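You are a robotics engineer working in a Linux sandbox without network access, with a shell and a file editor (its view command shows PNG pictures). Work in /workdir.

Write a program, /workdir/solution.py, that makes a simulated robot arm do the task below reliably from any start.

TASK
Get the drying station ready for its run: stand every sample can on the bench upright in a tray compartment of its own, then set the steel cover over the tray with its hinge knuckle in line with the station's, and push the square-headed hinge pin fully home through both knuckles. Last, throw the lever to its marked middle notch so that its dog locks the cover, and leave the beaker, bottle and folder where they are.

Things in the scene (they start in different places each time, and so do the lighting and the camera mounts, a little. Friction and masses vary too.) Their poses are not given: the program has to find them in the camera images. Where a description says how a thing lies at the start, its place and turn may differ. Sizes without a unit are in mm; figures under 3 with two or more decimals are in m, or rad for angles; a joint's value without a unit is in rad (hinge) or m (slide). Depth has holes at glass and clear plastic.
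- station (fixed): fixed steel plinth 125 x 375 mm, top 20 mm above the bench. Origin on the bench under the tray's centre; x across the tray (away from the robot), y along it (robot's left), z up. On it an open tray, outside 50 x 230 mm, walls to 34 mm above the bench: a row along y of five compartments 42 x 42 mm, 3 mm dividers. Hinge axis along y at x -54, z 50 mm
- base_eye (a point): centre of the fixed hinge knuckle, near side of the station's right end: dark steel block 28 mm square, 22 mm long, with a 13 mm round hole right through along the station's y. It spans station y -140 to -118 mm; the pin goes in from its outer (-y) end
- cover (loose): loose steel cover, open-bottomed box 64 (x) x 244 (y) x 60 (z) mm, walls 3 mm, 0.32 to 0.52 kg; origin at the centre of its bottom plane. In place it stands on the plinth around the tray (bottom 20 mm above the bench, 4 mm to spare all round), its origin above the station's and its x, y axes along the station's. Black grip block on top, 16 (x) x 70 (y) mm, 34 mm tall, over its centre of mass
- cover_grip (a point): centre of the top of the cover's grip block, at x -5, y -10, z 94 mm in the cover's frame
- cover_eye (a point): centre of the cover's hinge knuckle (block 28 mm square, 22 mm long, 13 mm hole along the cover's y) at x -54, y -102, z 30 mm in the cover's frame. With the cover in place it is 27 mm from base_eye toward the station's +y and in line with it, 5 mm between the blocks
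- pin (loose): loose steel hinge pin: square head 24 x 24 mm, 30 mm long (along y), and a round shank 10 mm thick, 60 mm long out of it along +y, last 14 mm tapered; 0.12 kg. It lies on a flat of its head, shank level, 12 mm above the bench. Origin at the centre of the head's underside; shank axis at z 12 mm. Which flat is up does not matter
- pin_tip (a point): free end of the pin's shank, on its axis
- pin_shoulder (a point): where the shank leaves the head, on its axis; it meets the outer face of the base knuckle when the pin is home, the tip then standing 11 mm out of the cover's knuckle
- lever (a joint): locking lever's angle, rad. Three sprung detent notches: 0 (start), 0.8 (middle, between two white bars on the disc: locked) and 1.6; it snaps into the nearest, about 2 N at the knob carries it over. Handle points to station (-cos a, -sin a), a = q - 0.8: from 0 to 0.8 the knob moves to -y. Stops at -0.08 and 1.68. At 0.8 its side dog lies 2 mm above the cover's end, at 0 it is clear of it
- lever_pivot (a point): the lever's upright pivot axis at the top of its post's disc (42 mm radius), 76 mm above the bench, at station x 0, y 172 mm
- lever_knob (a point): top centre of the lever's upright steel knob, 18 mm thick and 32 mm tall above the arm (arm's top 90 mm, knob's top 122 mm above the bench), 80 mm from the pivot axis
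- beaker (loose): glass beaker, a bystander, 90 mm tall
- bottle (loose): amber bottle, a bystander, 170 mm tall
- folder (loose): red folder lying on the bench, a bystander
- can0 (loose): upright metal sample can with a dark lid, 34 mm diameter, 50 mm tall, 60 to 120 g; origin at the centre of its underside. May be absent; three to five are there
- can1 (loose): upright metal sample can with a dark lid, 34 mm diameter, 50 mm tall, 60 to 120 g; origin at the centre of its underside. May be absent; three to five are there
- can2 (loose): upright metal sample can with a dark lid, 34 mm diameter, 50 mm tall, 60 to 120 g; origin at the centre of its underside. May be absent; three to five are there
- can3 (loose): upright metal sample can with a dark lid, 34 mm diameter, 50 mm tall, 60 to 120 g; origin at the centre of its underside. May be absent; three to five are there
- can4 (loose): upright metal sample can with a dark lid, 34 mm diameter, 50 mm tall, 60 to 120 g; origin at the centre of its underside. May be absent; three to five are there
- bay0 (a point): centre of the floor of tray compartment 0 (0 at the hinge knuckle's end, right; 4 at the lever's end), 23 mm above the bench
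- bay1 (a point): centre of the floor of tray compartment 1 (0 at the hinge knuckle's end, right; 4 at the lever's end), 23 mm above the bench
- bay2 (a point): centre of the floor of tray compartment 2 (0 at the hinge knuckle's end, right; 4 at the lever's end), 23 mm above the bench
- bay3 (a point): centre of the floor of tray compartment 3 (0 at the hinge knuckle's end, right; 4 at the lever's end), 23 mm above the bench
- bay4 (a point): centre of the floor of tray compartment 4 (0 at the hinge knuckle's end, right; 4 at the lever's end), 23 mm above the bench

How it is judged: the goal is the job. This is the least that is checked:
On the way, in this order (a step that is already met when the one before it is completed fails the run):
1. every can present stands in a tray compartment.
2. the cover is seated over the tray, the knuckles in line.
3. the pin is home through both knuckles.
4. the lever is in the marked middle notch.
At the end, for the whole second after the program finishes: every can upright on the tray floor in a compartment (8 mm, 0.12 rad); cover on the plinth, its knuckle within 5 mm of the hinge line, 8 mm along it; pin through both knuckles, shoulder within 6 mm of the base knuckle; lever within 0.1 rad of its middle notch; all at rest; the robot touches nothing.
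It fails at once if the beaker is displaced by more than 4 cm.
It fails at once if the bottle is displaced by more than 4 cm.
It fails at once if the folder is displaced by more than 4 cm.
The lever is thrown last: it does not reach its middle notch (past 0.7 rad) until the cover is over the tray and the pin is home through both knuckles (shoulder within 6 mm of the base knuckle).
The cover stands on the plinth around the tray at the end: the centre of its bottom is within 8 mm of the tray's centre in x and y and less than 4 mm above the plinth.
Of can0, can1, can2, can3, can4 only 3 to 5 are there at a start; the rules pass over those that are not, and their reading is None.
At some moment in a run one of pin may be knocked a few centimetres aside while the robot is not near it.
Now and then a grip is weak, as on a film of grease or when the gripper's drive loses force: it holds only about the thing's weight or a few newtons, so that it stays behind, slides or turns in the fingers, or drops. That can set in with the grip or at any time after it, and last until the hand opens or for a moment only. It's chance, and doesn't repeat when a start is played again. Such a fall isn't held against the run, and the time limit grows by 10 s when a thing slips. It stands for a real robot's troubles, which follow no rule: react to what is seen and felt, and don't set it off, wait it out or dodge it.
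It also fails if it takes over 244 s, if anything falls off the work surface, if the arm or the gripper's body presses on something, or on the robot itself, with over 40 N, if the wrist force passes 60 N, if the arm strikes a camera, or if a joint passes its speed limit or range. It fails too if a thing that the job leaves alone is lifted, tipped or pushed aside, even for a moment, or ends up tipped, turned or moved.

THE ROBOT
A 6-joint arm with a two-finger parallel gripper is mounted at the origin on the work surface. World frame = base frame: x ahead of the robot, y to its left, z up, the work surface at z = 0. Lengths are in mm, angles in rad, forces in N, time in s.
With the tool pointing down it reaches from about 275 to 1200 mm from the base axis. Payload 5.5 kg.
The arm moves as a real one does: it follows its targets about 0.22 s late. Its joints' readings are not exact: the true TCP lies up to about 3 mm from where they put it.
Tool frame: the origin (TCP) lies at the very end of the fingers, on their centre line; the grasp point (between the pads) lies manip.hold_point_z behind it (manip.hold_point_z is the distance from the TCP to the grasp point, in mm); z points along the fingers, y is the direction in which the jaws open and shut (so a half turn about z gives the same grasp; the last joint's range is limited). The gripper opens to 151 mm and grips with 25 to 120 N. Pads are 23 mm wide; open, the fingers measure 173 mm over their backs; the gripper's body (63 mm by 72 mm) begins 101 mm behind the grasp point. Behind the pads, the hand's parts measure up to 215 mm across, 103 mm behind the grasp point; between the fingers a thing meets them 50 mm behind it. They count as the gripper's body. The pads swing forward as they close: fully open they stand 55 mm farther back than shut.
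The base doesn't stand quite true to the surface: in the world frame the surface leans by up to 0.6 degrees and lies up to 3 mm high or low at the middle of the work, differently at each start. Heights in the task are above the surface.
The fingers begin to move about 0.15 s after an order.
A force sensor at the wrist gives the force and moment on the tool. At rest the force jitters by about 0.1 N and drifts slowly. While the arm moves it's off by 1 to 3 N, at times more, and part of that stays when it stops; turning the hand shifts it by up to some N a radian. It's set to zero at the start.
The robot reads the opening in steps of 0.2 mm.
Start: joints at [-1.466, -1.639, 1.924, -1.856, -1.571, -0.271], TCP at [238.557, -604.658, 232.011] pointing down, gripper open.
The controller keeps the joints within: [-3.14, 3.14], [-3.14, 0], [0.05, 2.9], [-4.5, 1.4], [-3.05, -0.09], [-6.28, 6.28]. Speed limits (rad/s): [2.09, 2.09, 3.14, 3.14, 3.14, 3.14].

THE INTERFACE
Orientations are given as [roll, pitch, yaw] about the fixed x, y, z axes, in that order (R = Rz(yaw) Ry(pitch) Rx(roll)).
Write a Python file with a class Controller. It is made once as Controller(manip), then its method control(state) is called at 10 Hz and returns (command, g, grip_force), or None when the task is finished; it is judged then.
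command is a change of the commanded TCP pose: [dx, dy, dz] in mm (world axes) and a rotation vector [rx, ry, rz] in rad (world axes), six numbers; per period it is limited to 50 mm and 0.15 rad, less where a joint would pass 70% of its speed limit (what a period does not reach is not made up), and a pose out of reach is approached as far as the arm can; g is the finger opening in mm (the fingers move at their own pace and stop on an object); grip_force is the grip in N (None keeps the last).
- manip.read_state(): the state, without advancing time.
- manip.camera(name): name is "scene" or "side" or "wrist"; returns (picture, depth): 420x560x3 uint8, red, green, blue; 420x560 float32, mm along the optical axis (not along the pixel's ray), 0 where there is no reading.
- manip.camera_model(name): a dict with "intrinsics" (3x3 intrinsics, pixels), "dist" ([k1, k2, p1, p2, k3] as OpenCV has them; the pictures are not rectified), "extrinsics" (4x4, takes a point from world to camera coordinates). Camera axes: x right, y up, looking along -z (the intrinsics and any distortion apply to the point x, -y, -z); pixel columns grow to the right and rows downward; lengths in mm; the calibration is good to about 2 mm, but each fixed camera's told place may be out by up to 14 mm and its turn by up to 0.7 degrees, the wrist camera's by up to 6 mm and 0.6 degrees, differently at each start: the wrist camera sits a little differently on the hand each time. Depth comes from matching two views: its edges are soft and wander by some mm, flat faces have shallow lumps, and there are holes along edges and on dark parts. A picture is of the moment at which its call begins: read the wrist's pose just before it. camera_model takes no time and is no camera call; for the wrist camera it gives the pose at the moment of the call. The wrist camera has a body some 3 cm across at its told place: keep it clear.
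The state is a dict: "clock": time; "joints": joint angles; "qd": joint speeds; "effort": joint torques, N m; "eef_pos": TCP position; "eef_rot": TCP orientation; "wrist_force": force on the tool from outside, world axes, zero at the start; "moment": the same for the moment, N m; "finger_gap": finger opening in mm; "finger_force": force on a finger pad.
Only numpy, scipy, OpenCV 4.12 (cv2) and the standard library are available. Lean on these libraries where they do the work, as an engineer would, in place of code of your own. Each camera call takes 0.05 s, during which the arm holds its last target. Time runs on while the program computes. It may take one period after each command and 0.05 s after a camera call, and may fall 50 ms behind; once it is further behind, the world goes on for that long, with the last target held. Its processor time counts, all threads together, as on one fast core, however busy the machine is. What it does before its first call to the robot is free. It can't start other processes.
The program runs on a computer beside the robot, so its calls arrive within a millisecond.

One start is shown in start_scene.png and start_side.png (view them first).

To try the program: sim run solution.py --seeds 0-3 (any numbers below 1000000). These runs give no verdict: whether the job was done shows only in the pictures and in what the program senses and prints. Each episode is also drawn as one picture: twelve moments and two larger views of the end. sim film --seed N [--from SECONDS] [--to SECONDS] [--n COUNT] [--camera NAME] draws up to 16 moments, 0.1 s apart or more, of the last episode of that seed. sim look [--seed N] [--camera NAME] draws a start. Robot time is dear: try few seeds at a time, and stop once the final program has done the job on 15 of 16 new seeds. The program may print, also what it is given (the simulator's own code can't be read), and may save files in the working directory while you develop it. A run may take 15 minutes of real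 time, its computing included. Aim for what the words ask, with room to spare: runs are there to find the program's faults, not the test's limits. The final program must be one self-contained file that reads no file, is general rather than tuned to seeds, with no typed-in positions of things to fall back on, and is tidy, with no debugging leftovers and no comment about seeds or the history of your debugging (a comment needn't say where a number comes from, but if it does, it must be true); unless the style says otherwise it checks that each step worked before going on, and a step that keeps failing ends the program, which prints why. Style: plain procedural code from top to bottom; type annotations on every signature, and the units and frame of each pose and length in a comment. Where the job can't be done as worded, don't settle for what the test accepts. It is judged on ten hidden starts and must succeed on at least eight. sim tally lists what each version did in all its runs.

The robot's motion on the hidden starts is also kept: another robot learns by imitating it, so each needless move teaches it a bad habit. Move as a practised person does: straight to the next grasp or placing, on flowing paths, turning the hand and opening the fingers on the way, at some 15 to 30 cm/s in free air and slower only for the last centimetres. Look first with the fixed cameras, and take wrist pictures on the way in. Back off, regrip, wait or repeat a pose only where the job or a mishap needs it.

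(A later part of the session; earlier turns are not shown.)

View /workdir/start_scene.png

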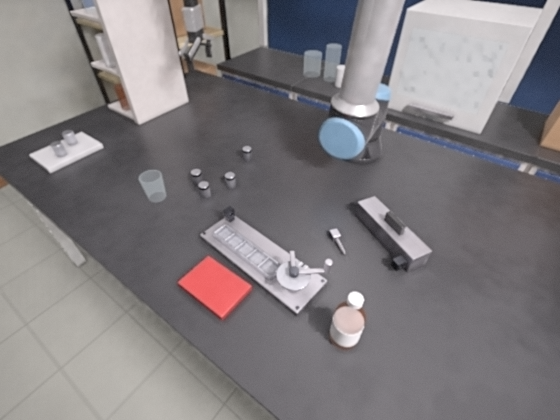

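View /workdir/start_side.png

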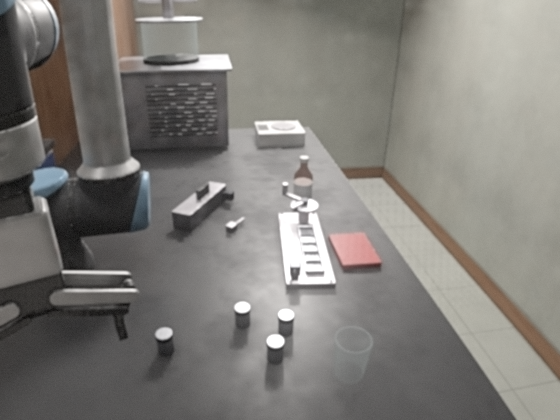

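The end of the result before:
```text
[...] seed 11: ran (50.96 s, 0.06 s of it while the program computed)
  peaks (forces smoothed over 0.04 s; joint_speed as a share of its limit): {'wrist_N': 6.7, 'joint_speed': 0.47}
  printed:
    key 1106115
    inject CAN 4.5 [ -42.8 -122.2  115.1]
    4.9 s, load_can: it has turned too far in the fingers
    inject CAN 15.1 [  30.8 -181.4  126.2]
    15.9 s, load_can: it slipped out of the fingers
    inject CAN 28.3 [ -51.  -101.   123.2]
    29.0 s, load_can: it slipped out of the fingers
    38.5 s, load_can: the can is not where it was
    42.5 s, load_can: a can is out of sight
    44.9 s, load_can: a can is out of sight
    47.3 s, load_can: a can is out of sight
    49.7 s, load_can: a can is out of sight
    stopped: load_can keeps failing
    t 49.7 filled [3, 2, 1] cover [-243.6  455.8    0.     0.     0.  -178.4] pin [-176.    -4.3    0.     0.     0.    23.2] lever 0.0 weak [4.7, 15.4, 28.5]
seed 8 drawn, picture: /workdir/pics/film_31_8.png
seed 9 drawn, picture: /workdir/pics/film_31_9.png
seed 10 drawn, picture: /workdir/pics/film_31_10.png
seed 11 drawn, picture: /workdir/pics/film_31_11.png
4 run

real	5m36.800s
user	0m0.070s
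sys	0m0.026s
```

```bash
cd /workdir; for k in 1154067 1122177; do echo == $k; grep -vE "sup |conf" runs/$k/ev.txt | sed -E 's/frame \[[^]]*\]//; s/cover  pin//; s/ +/ /g; s/cover \[.*//' | awk '$1>4.3 && $1<46' | cut -c1-150; done
```

View /workdir/pics/film_31_9.png

```text
== 1154067
 4.40 INJECT
 4.60 shot 8 carry tcp [ -77.4 -54.4 109.5 -179.9 -1.1 -89.5] load [ 0.5 0.2 24.5 -180. -1.4 -90. ]
 5.05 shot 9 carry tcp [ -22.6 41.3 104.7 -179.9 -1.3 -90.1] load [ 0.5 -9.8 30.2 -180. -58.7 -90. ]
 6.00 loose 10 filled [] cans [array([-165.4, -385.4, 0. ]), array([ -10. , -257.7, 0. ]), array([-245.3, -229.3, 0. ]), array([-234.3, -154. , 0. ]),
 6.90 shot 12 reach_can tcp [-40.8 49.4 102. 180. -0. -90. ] load 
 6.90 fallen [-41.8 -15.1 36.4 -89.4 2. 173.1]
 6.90 plan tcp [-44.6 -40.1 31.8 177.3 -44.4 85. ] lean 0.79
 10.05 approach 0.5s 0.0 tcp [-48.4 -64.2 58.5 177.3 -44.4 84.9] dF [ 1. -0.1 0.6] gap 52.0 0.0 
 10.75 approach 0.7s 0.0 tcp [-44.1 -41.5 33. 177.2 -44.3 85.1] dF [ 4.7 -2.3 3.6] gap 52.0 2.0 
 13.25 loose 13 filled [] cans [array([-165.8, -384.5, 0. ]), array([ -10.3, -257.9, 0. ]), array([-234.9, -153.7, 0. ]), array([-244.6, -229.6, 0. ])
 16.25 shot 15 reach_can tcp [-44.4 7.8 100.7 179.9 -0.1 -89.5] load 
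 16.25 fallen [-43.9 -15. 36.4 89.1 -4.6 1.3]
 16.25 plan tcp [-42.8 -40.1 29.8 175.4 0.9 91.3] lean 1.57
 19.60 approach 0.7s 0.0 tcp [-42.9 -40. 31.3 175.4 0.9 91.3] dF [-0.7 -0.5 1.7] gap 52.0 0.0 
 20.00 grasp 3.8s None tcp [-40.8 -40.6 31.4 175.1 0.9 91.3] dF [ 2.9 6.4 16.8] gap 32.4 24.3 
 24.00 approach 1.1s 0.0 tcp [-180.1 -39.9 12.6 180. 0. -90. ] dF [-0.4 -0.4 1.2] gap 32.3 25.2 
 24.30 release 0.3s None tcp [-180. -40. 11.1 180. 0. -90. ] dF [-0.7 0.7 7.3] gap 50.3 0.0 
 24.30 put_aside 4.3s None tcp [-180. -40. 11.1 180. 0. -90. ] dF [ -5. -5.4 -18.5] gap 50.3 0.0 
 25.50 loose 16 filled [] cans [array([-166.4, -384.9, 0. ]), array([-245.9, -229. , 0. ]), array([ -10.6, -257. , 0. ]), array([-234.2, -154.5, 0. ])
 26.40 shot 18 reach_can tcp [-182.4 16. 100.3 180. -0. -90. ] load 
 26.40 fallen [-182.1 -63.1 16.1 88.9 1.9 178.6]
 26.40 plan tcp [-181.3 -38. 9.6 -178.1 1.1 -91.3] lean 1.57
 27.65 approach 0.7s 0.0 tcp [-181.4 -37.9 10.7 -178.1 1.1 -91.3] dF [ 0.8 0.4 -1.3] gap 52.0 0.0 
 28.05 grasp 1.7s None tcp [-181.1 -38.2 9.9 -178. 1. -91.3] dF [-0.1 0.6 8. ] gap 32.4 24.8 
 28.35 approach 0.1s 0.0 tcp [-180.3 -39.5 9.9 -179.3 0.4 -90.5] dF [ 0.7 0.1 -1.2] gap 32.3 24.8 
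 28.65 release 0.3s None tcp [-180. -39.9 10.8 -179.9 0. -90. ] dF [ 0.1 -0.6 -3.2] gap 50.3 0.0 
 28.65 put_aside 0.6s None tcp [-180. -39.9 10.8 -179.9 0. -90. ] dF [ 1.1 -0.9 -6.4] gap 50.3 0.0 
 29.85 loose 19 filled [] cans [array([-166.6, -385.2, 0. ]), array([-245.9, -229.4, 0. ]), array([ -9.2, -258.1, 0. ]), array([-233.8, -154.4, 0. ]),
 30.75 shot 21 reach_can tcp [-180.3 11.6 100.6 180. 0. -90. ] load 
 30.75 fallen [-180.8 -64.8 16.3 -88.7 0.6 0.1]
 30.75 plan tcp [-180.8 -39.6 11.9 179.1 -43.7 -89.3] lean 0.79
 32.20 approach 0.5s 0.0 tcp [-180.6 -15.4 38.8 179.1 -43.6 -89.3] dF [-0.2 -1.2 -0.6] gap 52.0 0.0 
 32.90 approach 0.7s 0.0 tcp [-180.9 -38.7 12.8 179.1 -43.7 -89.3] dF [-0. 0.5 1.1] gap 52.0 0.0 
 33.30 grasp 2.5s None tcp [-180.7 -39.7 12.2 179.1 -43.7 -89.4] dF [0.3 0.6 4.6] gap 32.3 25.6 
 33.80 shot 22 carry tcp [-180. -39.8 68.2 178.8 -43.6 -89.1] load [ 0.2 3. 26.3 -180. 45.4 -90. ]
 34.65 shot 23 carry tcp [-101.9 19.3 117.5 178.7 -6.9 -89.5] load [ 0.3 2.9 26.3 -180. 45.4 -90. ]
 34.65 INJECT
 35.10 shot 24 carry tcp [-46.6 61.8 112.7 179.4 24.9 -89.4] load [ -4.3 -7.3 36.2 -180. 51.2 -90. ]
== 1122177
 4.60 INJECT
 4.80 shot 8 carry tcp [ -71.4 -94.2 116.6 -179.9 -1.3 -88.8] load [ 0.7 -0.1 24.9 180. -1.5 -90. ]
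 5.15 shot 9 carry tcp [ -33.7 -17.6 108.7 -179.9 -1.4 -89.7] load [ 0.7 -10. 30.7 180. -58.8 -90. ]
 6.20 loose 10 filled [] cans [array([-100.8, -377. , 0. ]), array([-128.1, -211.8, 0. ]), array([-204.7, -109.7, 0. ]), array([-41.4, -65.3, 2.9])] 
 7.20 shot 12 reach_can tcp [-40.3 -4.1 100.3 180. -0. -90.3] load 
 7.20 fallen [-42.7 -48.5 35.4 87.2 -6. 0.8]
 7.20 plan tcp [-41.7 -73.8 29.7 174. 2.8 90.5] lean 1.57
 10.35 approach 0.5s 0.0 tcp [-45.4 -72.1 65.8 174.1 2.8 90.6] dF [-1. 0.6 -1.2] gap 52.0 0.0 
 11.05 approach 0.7s 0.0 tcp [-41.9 -73.7 30.8 174.1 2.8 90.5] dF [-0.2 0.2 1.3] gap 52.0 0.0 
 11.45 grasp 4.2s None tcp [-40.4 -74.1 30.9 173.9 2.8 90.5] dF [ 1.8 4. 11. ] gap 32.4 26.2 
 15.65 approach 1.2s 0.0 tcp [-240. -220. 12.3 180. -0. -90. ] dF [-1.1 0.3 5.9] gap 32.3 25.9 
 15.95 release 0.3s None tcp [-240. -220. 11.1 -180. -0. -90. ] dF [ 1.1 -0.1 -5.4] gap 50.3 0.0 
 15.95 put_aside 4.5s None tcp [-240. -220. 11.1 -180. -0. -90. ] dF [ -3.4 -3.8 -13.9] gap 50.3 0.0 
 17.15 loose 13 filled [] cans [array([-100.5, -376.6, 0. ]), array([-128.4, -210.6, 0. ]), array([-243.2, -223.5, -14.4]), array([-203.7, -107.6, 0. 
 18.05 shot 15 reach_can tcp [-245.5 -162.6 99.7 179.9 -0. -90. ] load 
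 18.05 fallen [-243.1 -241.4 16. 88.5 0.8 -179.7]
 18.05 plan tcp [-243.2 -216.2 11.7 -178.9 -43.5 -90.5] lean 0.79
 19.50 approach 0.5s 0.0 tcp [-243.6 -192.2 38.7 -178.9 -43.4 -90.5] dF [ 0.5 -1.3 0.7] gap 52.0 0.0 
 20.20 approach 0.7s 0.0 tcp [-243.2 -215.4 12.6 -178.9 -43.4 -90.5] dF [0. 0.9 0.4] gap 52.0 0.0 
 20.60 grasp 2.6s None tcp [-243. -216.4 12. -178.8 -43.5 -90.6] dF [0.2 0.2 3.9] gap 32.3 25.8 
 21.00 shot 16 carry tcp [-242.5 -216.5 45. -179.2 -43.4 -90.3] load [ 0.2 2.5 26.3 180. 45.6 -90. ]
 22.15 shot 17 carry tcp [ -97.1 -56.6 102.7 -179.7 17.2 -89.2] load [ 0.4 2.6 26.4 180. 45.4 -90. ]
 22.15 INJECT
 22.50 shot 18 carry tcp [ -38.4 4.3 99.3 -179.5 37.8 -89.5] load [ 0.5 -35.2 40.1 -0. 69.9 90. ]
 23.65 loose 19 filled [] cans [array([-101.6, -376.8, 0. ]), array([-128.1, -211.7, 0. ]), array([-203.3, -110.1, 0. ]), array([-251.9, -43.1, -15.9]
 23.65 plan tcp [-203.3 -110.1 18. 180. 0. -90. ] lean 0.0
 24.45 shot 21 reach_can tcp [-91.6 -21. 117.4 179.6 15.2 -89.5] load 
 24.90 shot 22 reach_can tcp [-173.7 -85.6 92.6 179.9 0.9 -90.1] load 
 24.90 plan tcp [-202.4 -108.4 18. 180. 0. -90. ] lean 0.0
 25.95 approach 0.7s 0.0 tcp [-202.4 -108.3 19.6 180. 0. -90. ] dF [0.5 0.8 2.8] gap 52.0 0.0 
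 26.35 grasp 1.5s None tcp [-202.1 -108.6 18.4 -180. -0. -90. ] dF [-0.6 0.7 6.8] gap 32.8 25.5 
 26.65 shot 23 carry tcp [-203.5 -107.6 32.4 179.9 0. -90. ] load [ 0.5 0.4 18.7 180. -1.6 -90. ]
 27.40 shot 24 carry tcp [-117.2 -47.2 88.2 -179.9 -1.6 -90. ] load [ 0.3 0.4 18.5 180. -1.1 -90. ]
 27.75 shot 25 carry tcp [ -49.9 3.4 82.7 -180. -1.2 -89.9] load [ 0.3 0.5 18.6 180. -1.3 -90. ]
 28.60 approach 0.6s 0.0 tcp [ -0. 45.4 44. 180. -1.3 -90. ] dF [ 0.4 0.1 -0.6] gap 32.8 25.2 
 28.90 release 0.3s None tcp [ 0.2 45.4 42.3 180. -1.3 -90. ] dF [-0.2 0. 1.4] gap 48.0 0.0 
 28.90 shot 26 load_can tcp [ 1.1 45. 42.5 -180. -1.3 -90.1] load 
 28.90 load_can 5.2s None tcp [ 1.1 45. 42.5 -180. -1.3 -90.1] dF [-1.3 1. 6.6] gap 48.0 0.0 
 30.75 shot 27 reach_can tcp [-250.5 18.2 101.6 180. -0.1 -90. ] load 
 30.75 fallen None
 31.70 loose 28 filled [3] cans [array([-101.1, -376.9, 0. ]), array([-129.2, -211. , 0. ])] 
 31.70 plan tcp [-129.2 -211. 18. 180. 0. -90. ] lean 0.0
 32.50 shot 30 reach_can tcp [-200.6 -77.1 88.1 180. -0. -90. ] load 
 32.95 shot 31 reach_can tcp [-148.6 -172. 78. 180. -0. -90. ] load 
 32.95 plan tcp [-125.7 -212.1 18. 180. 0. -90. ] lean 0.0
 33.80 approach 0.7s 0.0 tcp [-125.8 -212.1 19.9 180. 0. -90. ] dF [-0.3 0.6 2.1] gap 52.0 0.0 
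 34.20 grasp 1.2s None tcp [-125.4 -212.3 18.4 -180. -0. -90. ] dF [-1.3 1.6 5.1] gap 32.8 25.8 
 34.60 shot 32 carry tcp [-126.1 -212.1 49.5 179.9 0.1 -90. ] load [ 0.5 -0.4 18.6 180. -1. -90. ]
 35.15 shot 33 carry tcp [ -93.2 -171.7 117.9 -180. -1. -90. ] load [ 0.3 -0.5 18.5 180. -1.3 -90. ]
 35.15 INJECT
 35.50 shot 34 carry tcp [ -43.4 -107.3 114.5 -179.9 -1.2 -89.9] load [ 3.1 -11.7 46.3 180. 24.9 -90. ]
 36.85 loose 35 filled [3] cans [array([-101.5, -376.6, 0. ])] 
 36.85 plan tcp [-101.5 -376.6 18. 180. 0. -90. ] lean 0.0
 37.95 shot 37 reach_can tcp [ -56.4 -240.2 99.9 180. 0.2 -90. ] load 
 38.40 shot 38 reach_can tcp [ -88.4 -340.3 92.2 180. -0. -90. ] load 
 38.40 plan tcp [ -99.7 -376.5 18. 180. 0. -90. ] lean 0.0
 39.45 approach 0.7s 0.0 tcp [ -99.8 -376.4 19.9 180. 0. -90. ] dF [-0.5 0.4 2.2] gap 52.0 0.0 
 39.85 grasp 1.5s None tcp [ -99.5 -376.8 18.4 -180. -0. -90. ] dF [-0.8 0.9 4.7] gap 32.8 25.9 
 40.25 shot 39 carry tcp [ -99.7 -376.2 49.5 180. 0.1 -90. ] load [ 0.7 0.4 18.5 180. -1. -90. ]
 41.20 shot 40 carry tcp [ -45.3 -225.7 116.1 -179.9 -1. -89.9] load [ 0.6 0.3 18.4 180. -0.8 -90. ]
 41.55 shot 41 carry tcp [ -17.6 -147. 111.5 -179.9 -0.8 -89.9] load [ 0.4 0.4 18.6 180. -0.8 -90. ]
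 42.50 approach 0.7s 0.0 tcp [ 0.2 -89.6 43.7 180. -0.8 -90. ] dF [-0.6 -0.6 -1.7] gap 32.8 25.4 
 42.80 release 0.3s None tcp [ 0.4 -89.6 42.2 180. -0.8 -90. ] dF [-0.3 0.1 1. ] gap 48.0 0.0 
 42.80 shot 42 load_can tcp [ 0.9 -89.5 42.7 -180. -0.8 -90. ] load 
 42.80 load_can 5.9s None tcp [ 0.9 -89.5 42.7 -180. -0.8 -90. ] dF [-0.5 0.6 4.9] gap 48.0 0.0 
 45.85 loose 43 filled [3, 0] cans []
```

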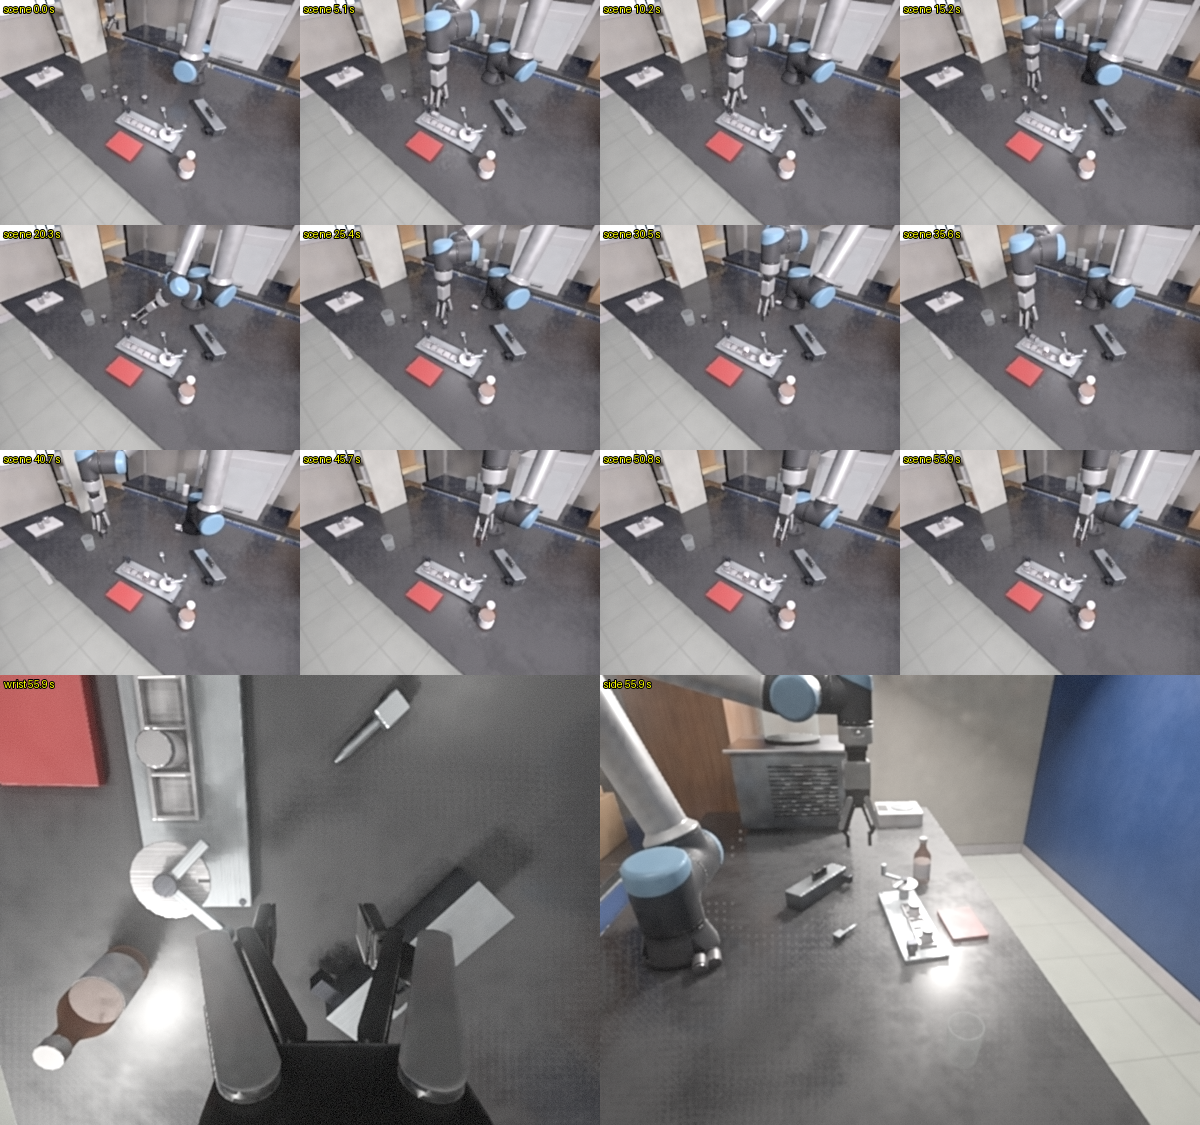

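```bash
cd /workdir; cat > ev.sh <<'E'
grep -vE "sup |conf" runs/$1/ev.txt | sed -E 's/frame \[[^]]*\]//; s/cover  pin//; s/array//g; s/ +/ /g' | awk -v a=$2 -v b=$3 '$1>a && $1<b' | cut -c1-${4:-170}
E
sh ev.sh 1122476 5 50 | grep -E "loose|fallen|plan|INJ|load_can|grasp"; echo; sh ev.sh 1106115 4.5 43 | grep -E "loose|fallen|plan|INJ|load_can|grasp"; grep -h -B1 "conf" runs/*/ev.txt | grep -v '^--' | paste - - | awk '{print $4,$5,$(NF-1),$NF, $5/($NF+1)}' | sort -k1,1 -k5,5n | awk '{printf "%s:%s/%s%s ", $1,$2,$4,($3=="True"?"":"F")}'
```

View /workdir/pics/film_31_11.png

```text
 6.56 loose 10 filled [] cans [([ -96.8, -369.8, 0. ]), ([ -19.9, -342.9, 0. ]), ([ 51. , -258.1, 0. ]), ([ -19.6, -248.8, 0. ]), ([-60.8, 0.9, 2.9])] cover [-230.3 311.7
 7.36 fallen [-47.5 -1.6 36.6 -89.8 -11.9 69.5]
 7.36 plan tcp [-71.1 6.7 29.7 176.9 0.2 -20.5] lean 1.57
 9.71 grasp 2.3s None tcp [-70.8 6.6 30.1 176.9 0.2 -20.5] dF [-0.1 0.5 6.9] gap 32.3 24.8 
 13.61 loose 13 filled [] cans [([ -98. , -369.7, 0. ]), ([ -20.1, -342.1, 0. ]), ([ 51.1, -258.4, 0. ]), ([ -20.2, -248.6, 0. ]), ([-179.8, -6.6, -17.3])] cover [-229.9 
 14.51 fallen [-181.9 -24.6 16.8 -90.8 -1. -0.8]
 14.51 plan tcp [-181.4 0.3 9.5 -179. -0.8 -90.8] lean 1.57
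 16.16 grasp 1.7s None tcp [-181. 0.2 9.8 -178.9 -0.8 -90.8] dF [1. 0. 7.4] gap 32.3 24.9 
 17.86 loose 16 filled [] cans [([ -97.4, -370.1, 0. ]), ([ -19.5, -342.7, 0. ]), ([ 50.6, -258.3, 0. ]), ([ -19.3, -248.8, 0. ]), ([-179.3, -2.2, -15.8])] cover [-230. 3
 18.76 fallen [-181.1 -25.1 16.4 89.6 0.7 180. ]
 18.76 plan tcp [-181. -0. 11.7 -179. -44.5 -90.8] lean 0.79
 21.31 grasp 2.6s None tcp [-180.8 -0.1 11.9 -178.9 -44.6 -90.8] dF [ 0.2 -0.6 5.8] gap 32.3 25.3 
 22.91 INJECT
 24.86 loose 22 filled [] cans [([ -96.7, -369.8, 0. ]), ([ -19.7, -342.8, 0. ]), ([ -19.8, -248.7, 0. ]), ([ 50.9, -258.4, 0. ]), ([-175.9, 89.4, 0. ])] cover [-230.4 31
 24.86 plan tcp [-175.9 89.4 18. 180. 0. -90. ] lean 0.0
 25.91 plan tcp [-176. 90.4 18. 180. 0. -90. ] lean 0.0
 27.36 grasp 1.4s None tcp [-175.6 90.4 18.4 -180. -0. -90. ] dF [-0.4 -0.3 6.1] gap 32.8 25.5 
 30.21 shot 29 load_can tcp [ 0.5 90.1 42.9 180. 0.5 -90. ] load 
 30.21 load_can 5.4s None tcp [ 0.5 90.1 42.9 180. 0.5 -90. ] dF [-1.4 0.4 6.5] gap 48.0 0.0 
 30.21 plan tcp [ -19.8 -248.7 18. 180. 0. -90. ] lean 0.0
 32.01 plan tcp [ -19. -249.6 18. 180. 0. -90. ] lean 0.0
 33.56 grasp 1.6s None tcp [ -18.7 -249.8 18.4 -180. -0. -90. ] dF [-0.8 1.3 5.6] gap 32.8 25.8 
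 36.81 shot 35 load_can tcp [ 1.3 45.2 42.8 -180. -1.5 -90. ] load 
 36.81 load_can 6.6s None tcp [ 1.3 45.2 42.8 -180. -1.5 -90. ] dF [-0.6 0.5 5. ] gap 48.0 0.0 
 36.81 plan tcp [ 50.9 -258.4 18. 180. 0. -90. ] lean 0.0
 38.51 plan tcp [ 51.4 -258.3 18. 180. 0. -90. ] lean 0.0
 39.96 grasp 1.5s None tcp [ 51.7 -258.5 18.3 -180. -0. -90. ] dF [0. 0.1 3.7] gap 32.8 25.8 
 43.11 shot 41 load_can tcp [ 0.9 0. 42.7 -180. -1.2 -90. ] load 
 43.11 load_can 6.3s None tcp [ 0.9 0. 42.7 -180. -1.2 -90. ] dF [-0.4 0.3 3.8] gap 48.0 0.0 
 43.11 plan tcp [ -19.7 -342.8 18. 180. 0. -60. ] lean 0.0
 44.91 plan tcp [ -18.4 -342.9 18. 180. 0. -60. ] lean 0.0
 46.46 grasp 1.6s None tcp [ -18.2 -343.2 18.3 -180. -0. -60. ] dF [-1.4 1.1 4.4] gap 32.8 25.8 
 49.71 shot 47 load_can tcp [ 1.5 -44.3 42.6 -180. -0.7 -90. ] load 
 49.71 load_can 6.6s None tcp [ 1.5 -44.3 42.6 -180. -0.7 -90. ] dF [-0.2 0.1 4.1] gap 48.0 0.0 
 49.71 plan tcp [ -96.7 -369.8 18. 180. 0. -90. ] lean 0.0

 6.06 loose 10 filled [] cans [([-198.3, -312.9, 0. ]), ([ 41.8, -259.6, 0. ]), ([-209.7, -252.2, 0. ]), ([-129.8, -54.9, 0. ])] cover [-243.7 455.6 0. 0. 0. -178.5] pin 
 6.06 plan tcp [-129.8 -54.9 18. 180. 0. -45. ] lean 0.0
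 7.11 plan tcp [-128.4 -56.4 18. 180. 0. -45. ] lean 0.0
 8.36 grasp 1.2s None tcp [-128.1 -56.6 18.3 -180. -0. -45. ] dF [-0.3 1.2 6.5] gap 32.8 25.5 
 10.71 shot 17 load_can tcp [ 1.3 45.3 42.3 -180. 1. -90.2] load 
 10.71 load_can 4.6s None tcp [ 1.3 45.3 42.3 -180. 1. -90.2] dF [-1.3 0.7 6.7] gap 48.0 0.0 
 10.71 plan tcp [ 41.8 -259.6 18. 180. 0. -75. ] lean 0.0
 12.51 plan tcp [ 42.4 -260.4 18. 180. 0. -75. ] lean 0.0
 13.96 grasp 1.4s None tcp [ 42.7 -260.5 18.4 -180. -0. -75. ] dF [-0.1 2.3 4.4] gap 32.8 25.8 
 15.11 INJECT
 16.81 loose 23 filled [3] cans [([ 1.1, -93.7, 13. ]), ([-197.3, -313. , 0. ]), ([-208.9, -252.5, 0. ])] cover [-243.8 454.7 0. 0. 0. -178.6] pin [-158.6 -31.9 0. 0. 0. 
 17.61 fallen [ 8.2 -105.2 38.1 71. 9. -153.9]
 17.61 plan tcp [ -3.4 -82.7 41.5 -170. -25.6 -68.3] lean 0.79
 20.16 grasp 2.6s None tcp [ -3.2 -82.7 41.8 -170. -25.7 -68.3] dF [0. 1.2 3.4] gap 32.4 26.2 
 23.21 shot 29 load_can tcp [ -0.1 5.1 49.2 -179.9 45.4 -90. ] load 
 23.21 load_can 6.4s None tcp [ -0.1 5.1 49.2 -179.9 45.4 -90. ] dF [0.5 1. 3.5] gap 48.0 0.0 
 23.21 plan tcp [-208.9 -252.5 18. 180. 0. -90. ] lean 0.0
 25.01 plan tcp [-207.5 -253. 18. 180. 0. -90. ] lean 0.0
 26.56 grasp 1.6s None tcp [-207.3 -253.3 18.3 -180. -0. -90. ] dF [0.6 2.8 6.9] gap 32.8 25.5 
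 28.26 INJECT
 29.91 loose 35 filled [3, 2] cans [([-199.2, -312.7, 0. ]), ([ 368.4, -134.4, -17.4])] cover [-243.9 456.3 0. 0. 0. -178.5] pin [-176.1 -3.3 0. 0. 0. 21.8]
 29.91 plan tcp [-199.2 -312.7 18. 180. 0. -90. ] lean 0.0
 31.36 plan tcp [-198.2 -314.6 18. 180. 0. -90. ] lean 0.0
 32.91 grasp 1.5s None tcp [-198. -314.9 18.3 -180. -0. -90. ] dF [-0.9 2.4 5.9] gap 32.8 25.5 
 36.26 shot 42 load_can tcp [ 1.4 -44.5 42.5 -180. -0.3 -90. ] load 
 36.26 load_can 6.3s None tcp [ 1.4 -44.5 42.5 -180. -0.3 -90. ] dF [-0.6 1.4 6.2] gap 48.0 0.0 
 38.51 fallen None
 39.46 loose 44 filled [3, 2, 1] cans [] cover [-243.6 454.8 0. 0. 0. -178.5] pin [-176. -4.4 0. 0. 0. 22.8]
0:6.56/loadF 0:20.16/pinF 0:20.60/pinF 0:33.30/pinF 0.0:tcp/]F 1042:8.36/pinF 1166:38.06/loadF 1167:44.91/loadF 1171:25.01/loadF 1182:30.91/loadF 1188:34.46/]F 1190:54.31/]F 1192:34.06/]F 1193:4.86/]F 1203:41.21/]F 1208:51.06/loadF 1211:4.46/INJECTF 1214:15.11/INJECTF 1220:27.06/]F 1228:32.50/loadF 1232:28.41/]F 1239:0.91/loadF 1239:25.36/loadF 1241:35.15/INJECTF 1242:46.96/]F 1246:4.60/INJECTF 1258:40.25/]F 1284:26.65/]F 1302:9.11/]F 1328:4.40/INJECTF 1582:24.90/loadF 4758:67.46/pinF 4834:60.66/]F 505:1.80/loadF 51:1.40/loadF 555:32.01/loadF 640:12.51/loadF 674:1.46/loadF 720:2.71/pinF 764:69.51/]F 796:52.96/pinF 812:39.96/pinF 821:38.40/loadF 861:32.91/pinF 889:73.46/loadF 917:21.81/]F 925:27.36/pinF 935:34.20/pinF 937:34.65/INJECTF 962:21.21/]F 976:22.15/INJECTF CAN:0/0F CAN:35/973F CAN:153/499F CAN:282/508F CAN:1093/1253 CAN:675/763 CAN:808/898 CAN:719/796 CAN:674/742 CAN:848/925 CAN:386/417 CAN:820/883 CAN:513/552 CAN:612/658 CAN:769/827 CAN:1142/1226 CAN:870/923 CAN:908/962 CAN:929/983 CAN:873/919 CAN:1305/1370 CAN:966/1013 CAN:829/869 CAN:737/771 CAN:1184/1239 CAN:714/746 CAN:1182/1234 CAN:1047/1092 CAN:1149/1193 CAN:1304/1354 CAN:1146/1188 CAN:1159/1201 CAN:1214/1258 CAN:1134/1174 CAN:1236/1279 CAN:1142/1180 CAN:1246/1287 CAN:1190/1227 CAN:1181/1217 CAN:1243/1280 CAN:1220/1256 CAN:1168/1202 CAN:1135/1168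 CAN:1133/1164 CAN:1183/1212 CAN:1187/1216 COVER:4351/4691 None:tcp/148.5]F None:tcp/]F None:tcp/]F None:tcp/]F None:tcp/]F None:tcp/]F None:tcp/]F None:tcp/]F None:tcp/]F None:tcp/]F None:tcp/]F PIN:455/515 PIN:729/812 PIN:731/803 carry:tcp/]F carry:tcp/]F carry:tcp/]F carry:tcp/]F carry:tcp/0.1]F carry:tcp/0.1]F carry:tcp/0.1]F carry:tcp/0.4]F carry:tcp/0.4]F carry:tcp/0.6]F carry:tcp/17.9]F carry:tcp/]F carry:tcp/]F carry:tcp/]F carry:tcp/]F carry:tcp/]F carry:tcp/]F carry:tcp/16.4]F carry:tcp/0.5]F carry:tcp/]F reach_can:tcp/]F reach_can:tcp/]F reach_can:tcp/]F reach_can:tcp/]F reach_can:tcp/]F reach_can:tcp/]F reach_can:tcp/]F reach_can:tcp/]F reach_can:tcp/]F reach_can:tcp/]F reach_can:tcp/]F reach_can:tcp/]F reach_can:tcp/]F reach_can:tcp/]F reach_can:tcp/]F reach_can:tcp/]F sup:confirmed/]F sup:confirmed/0.5]F
```

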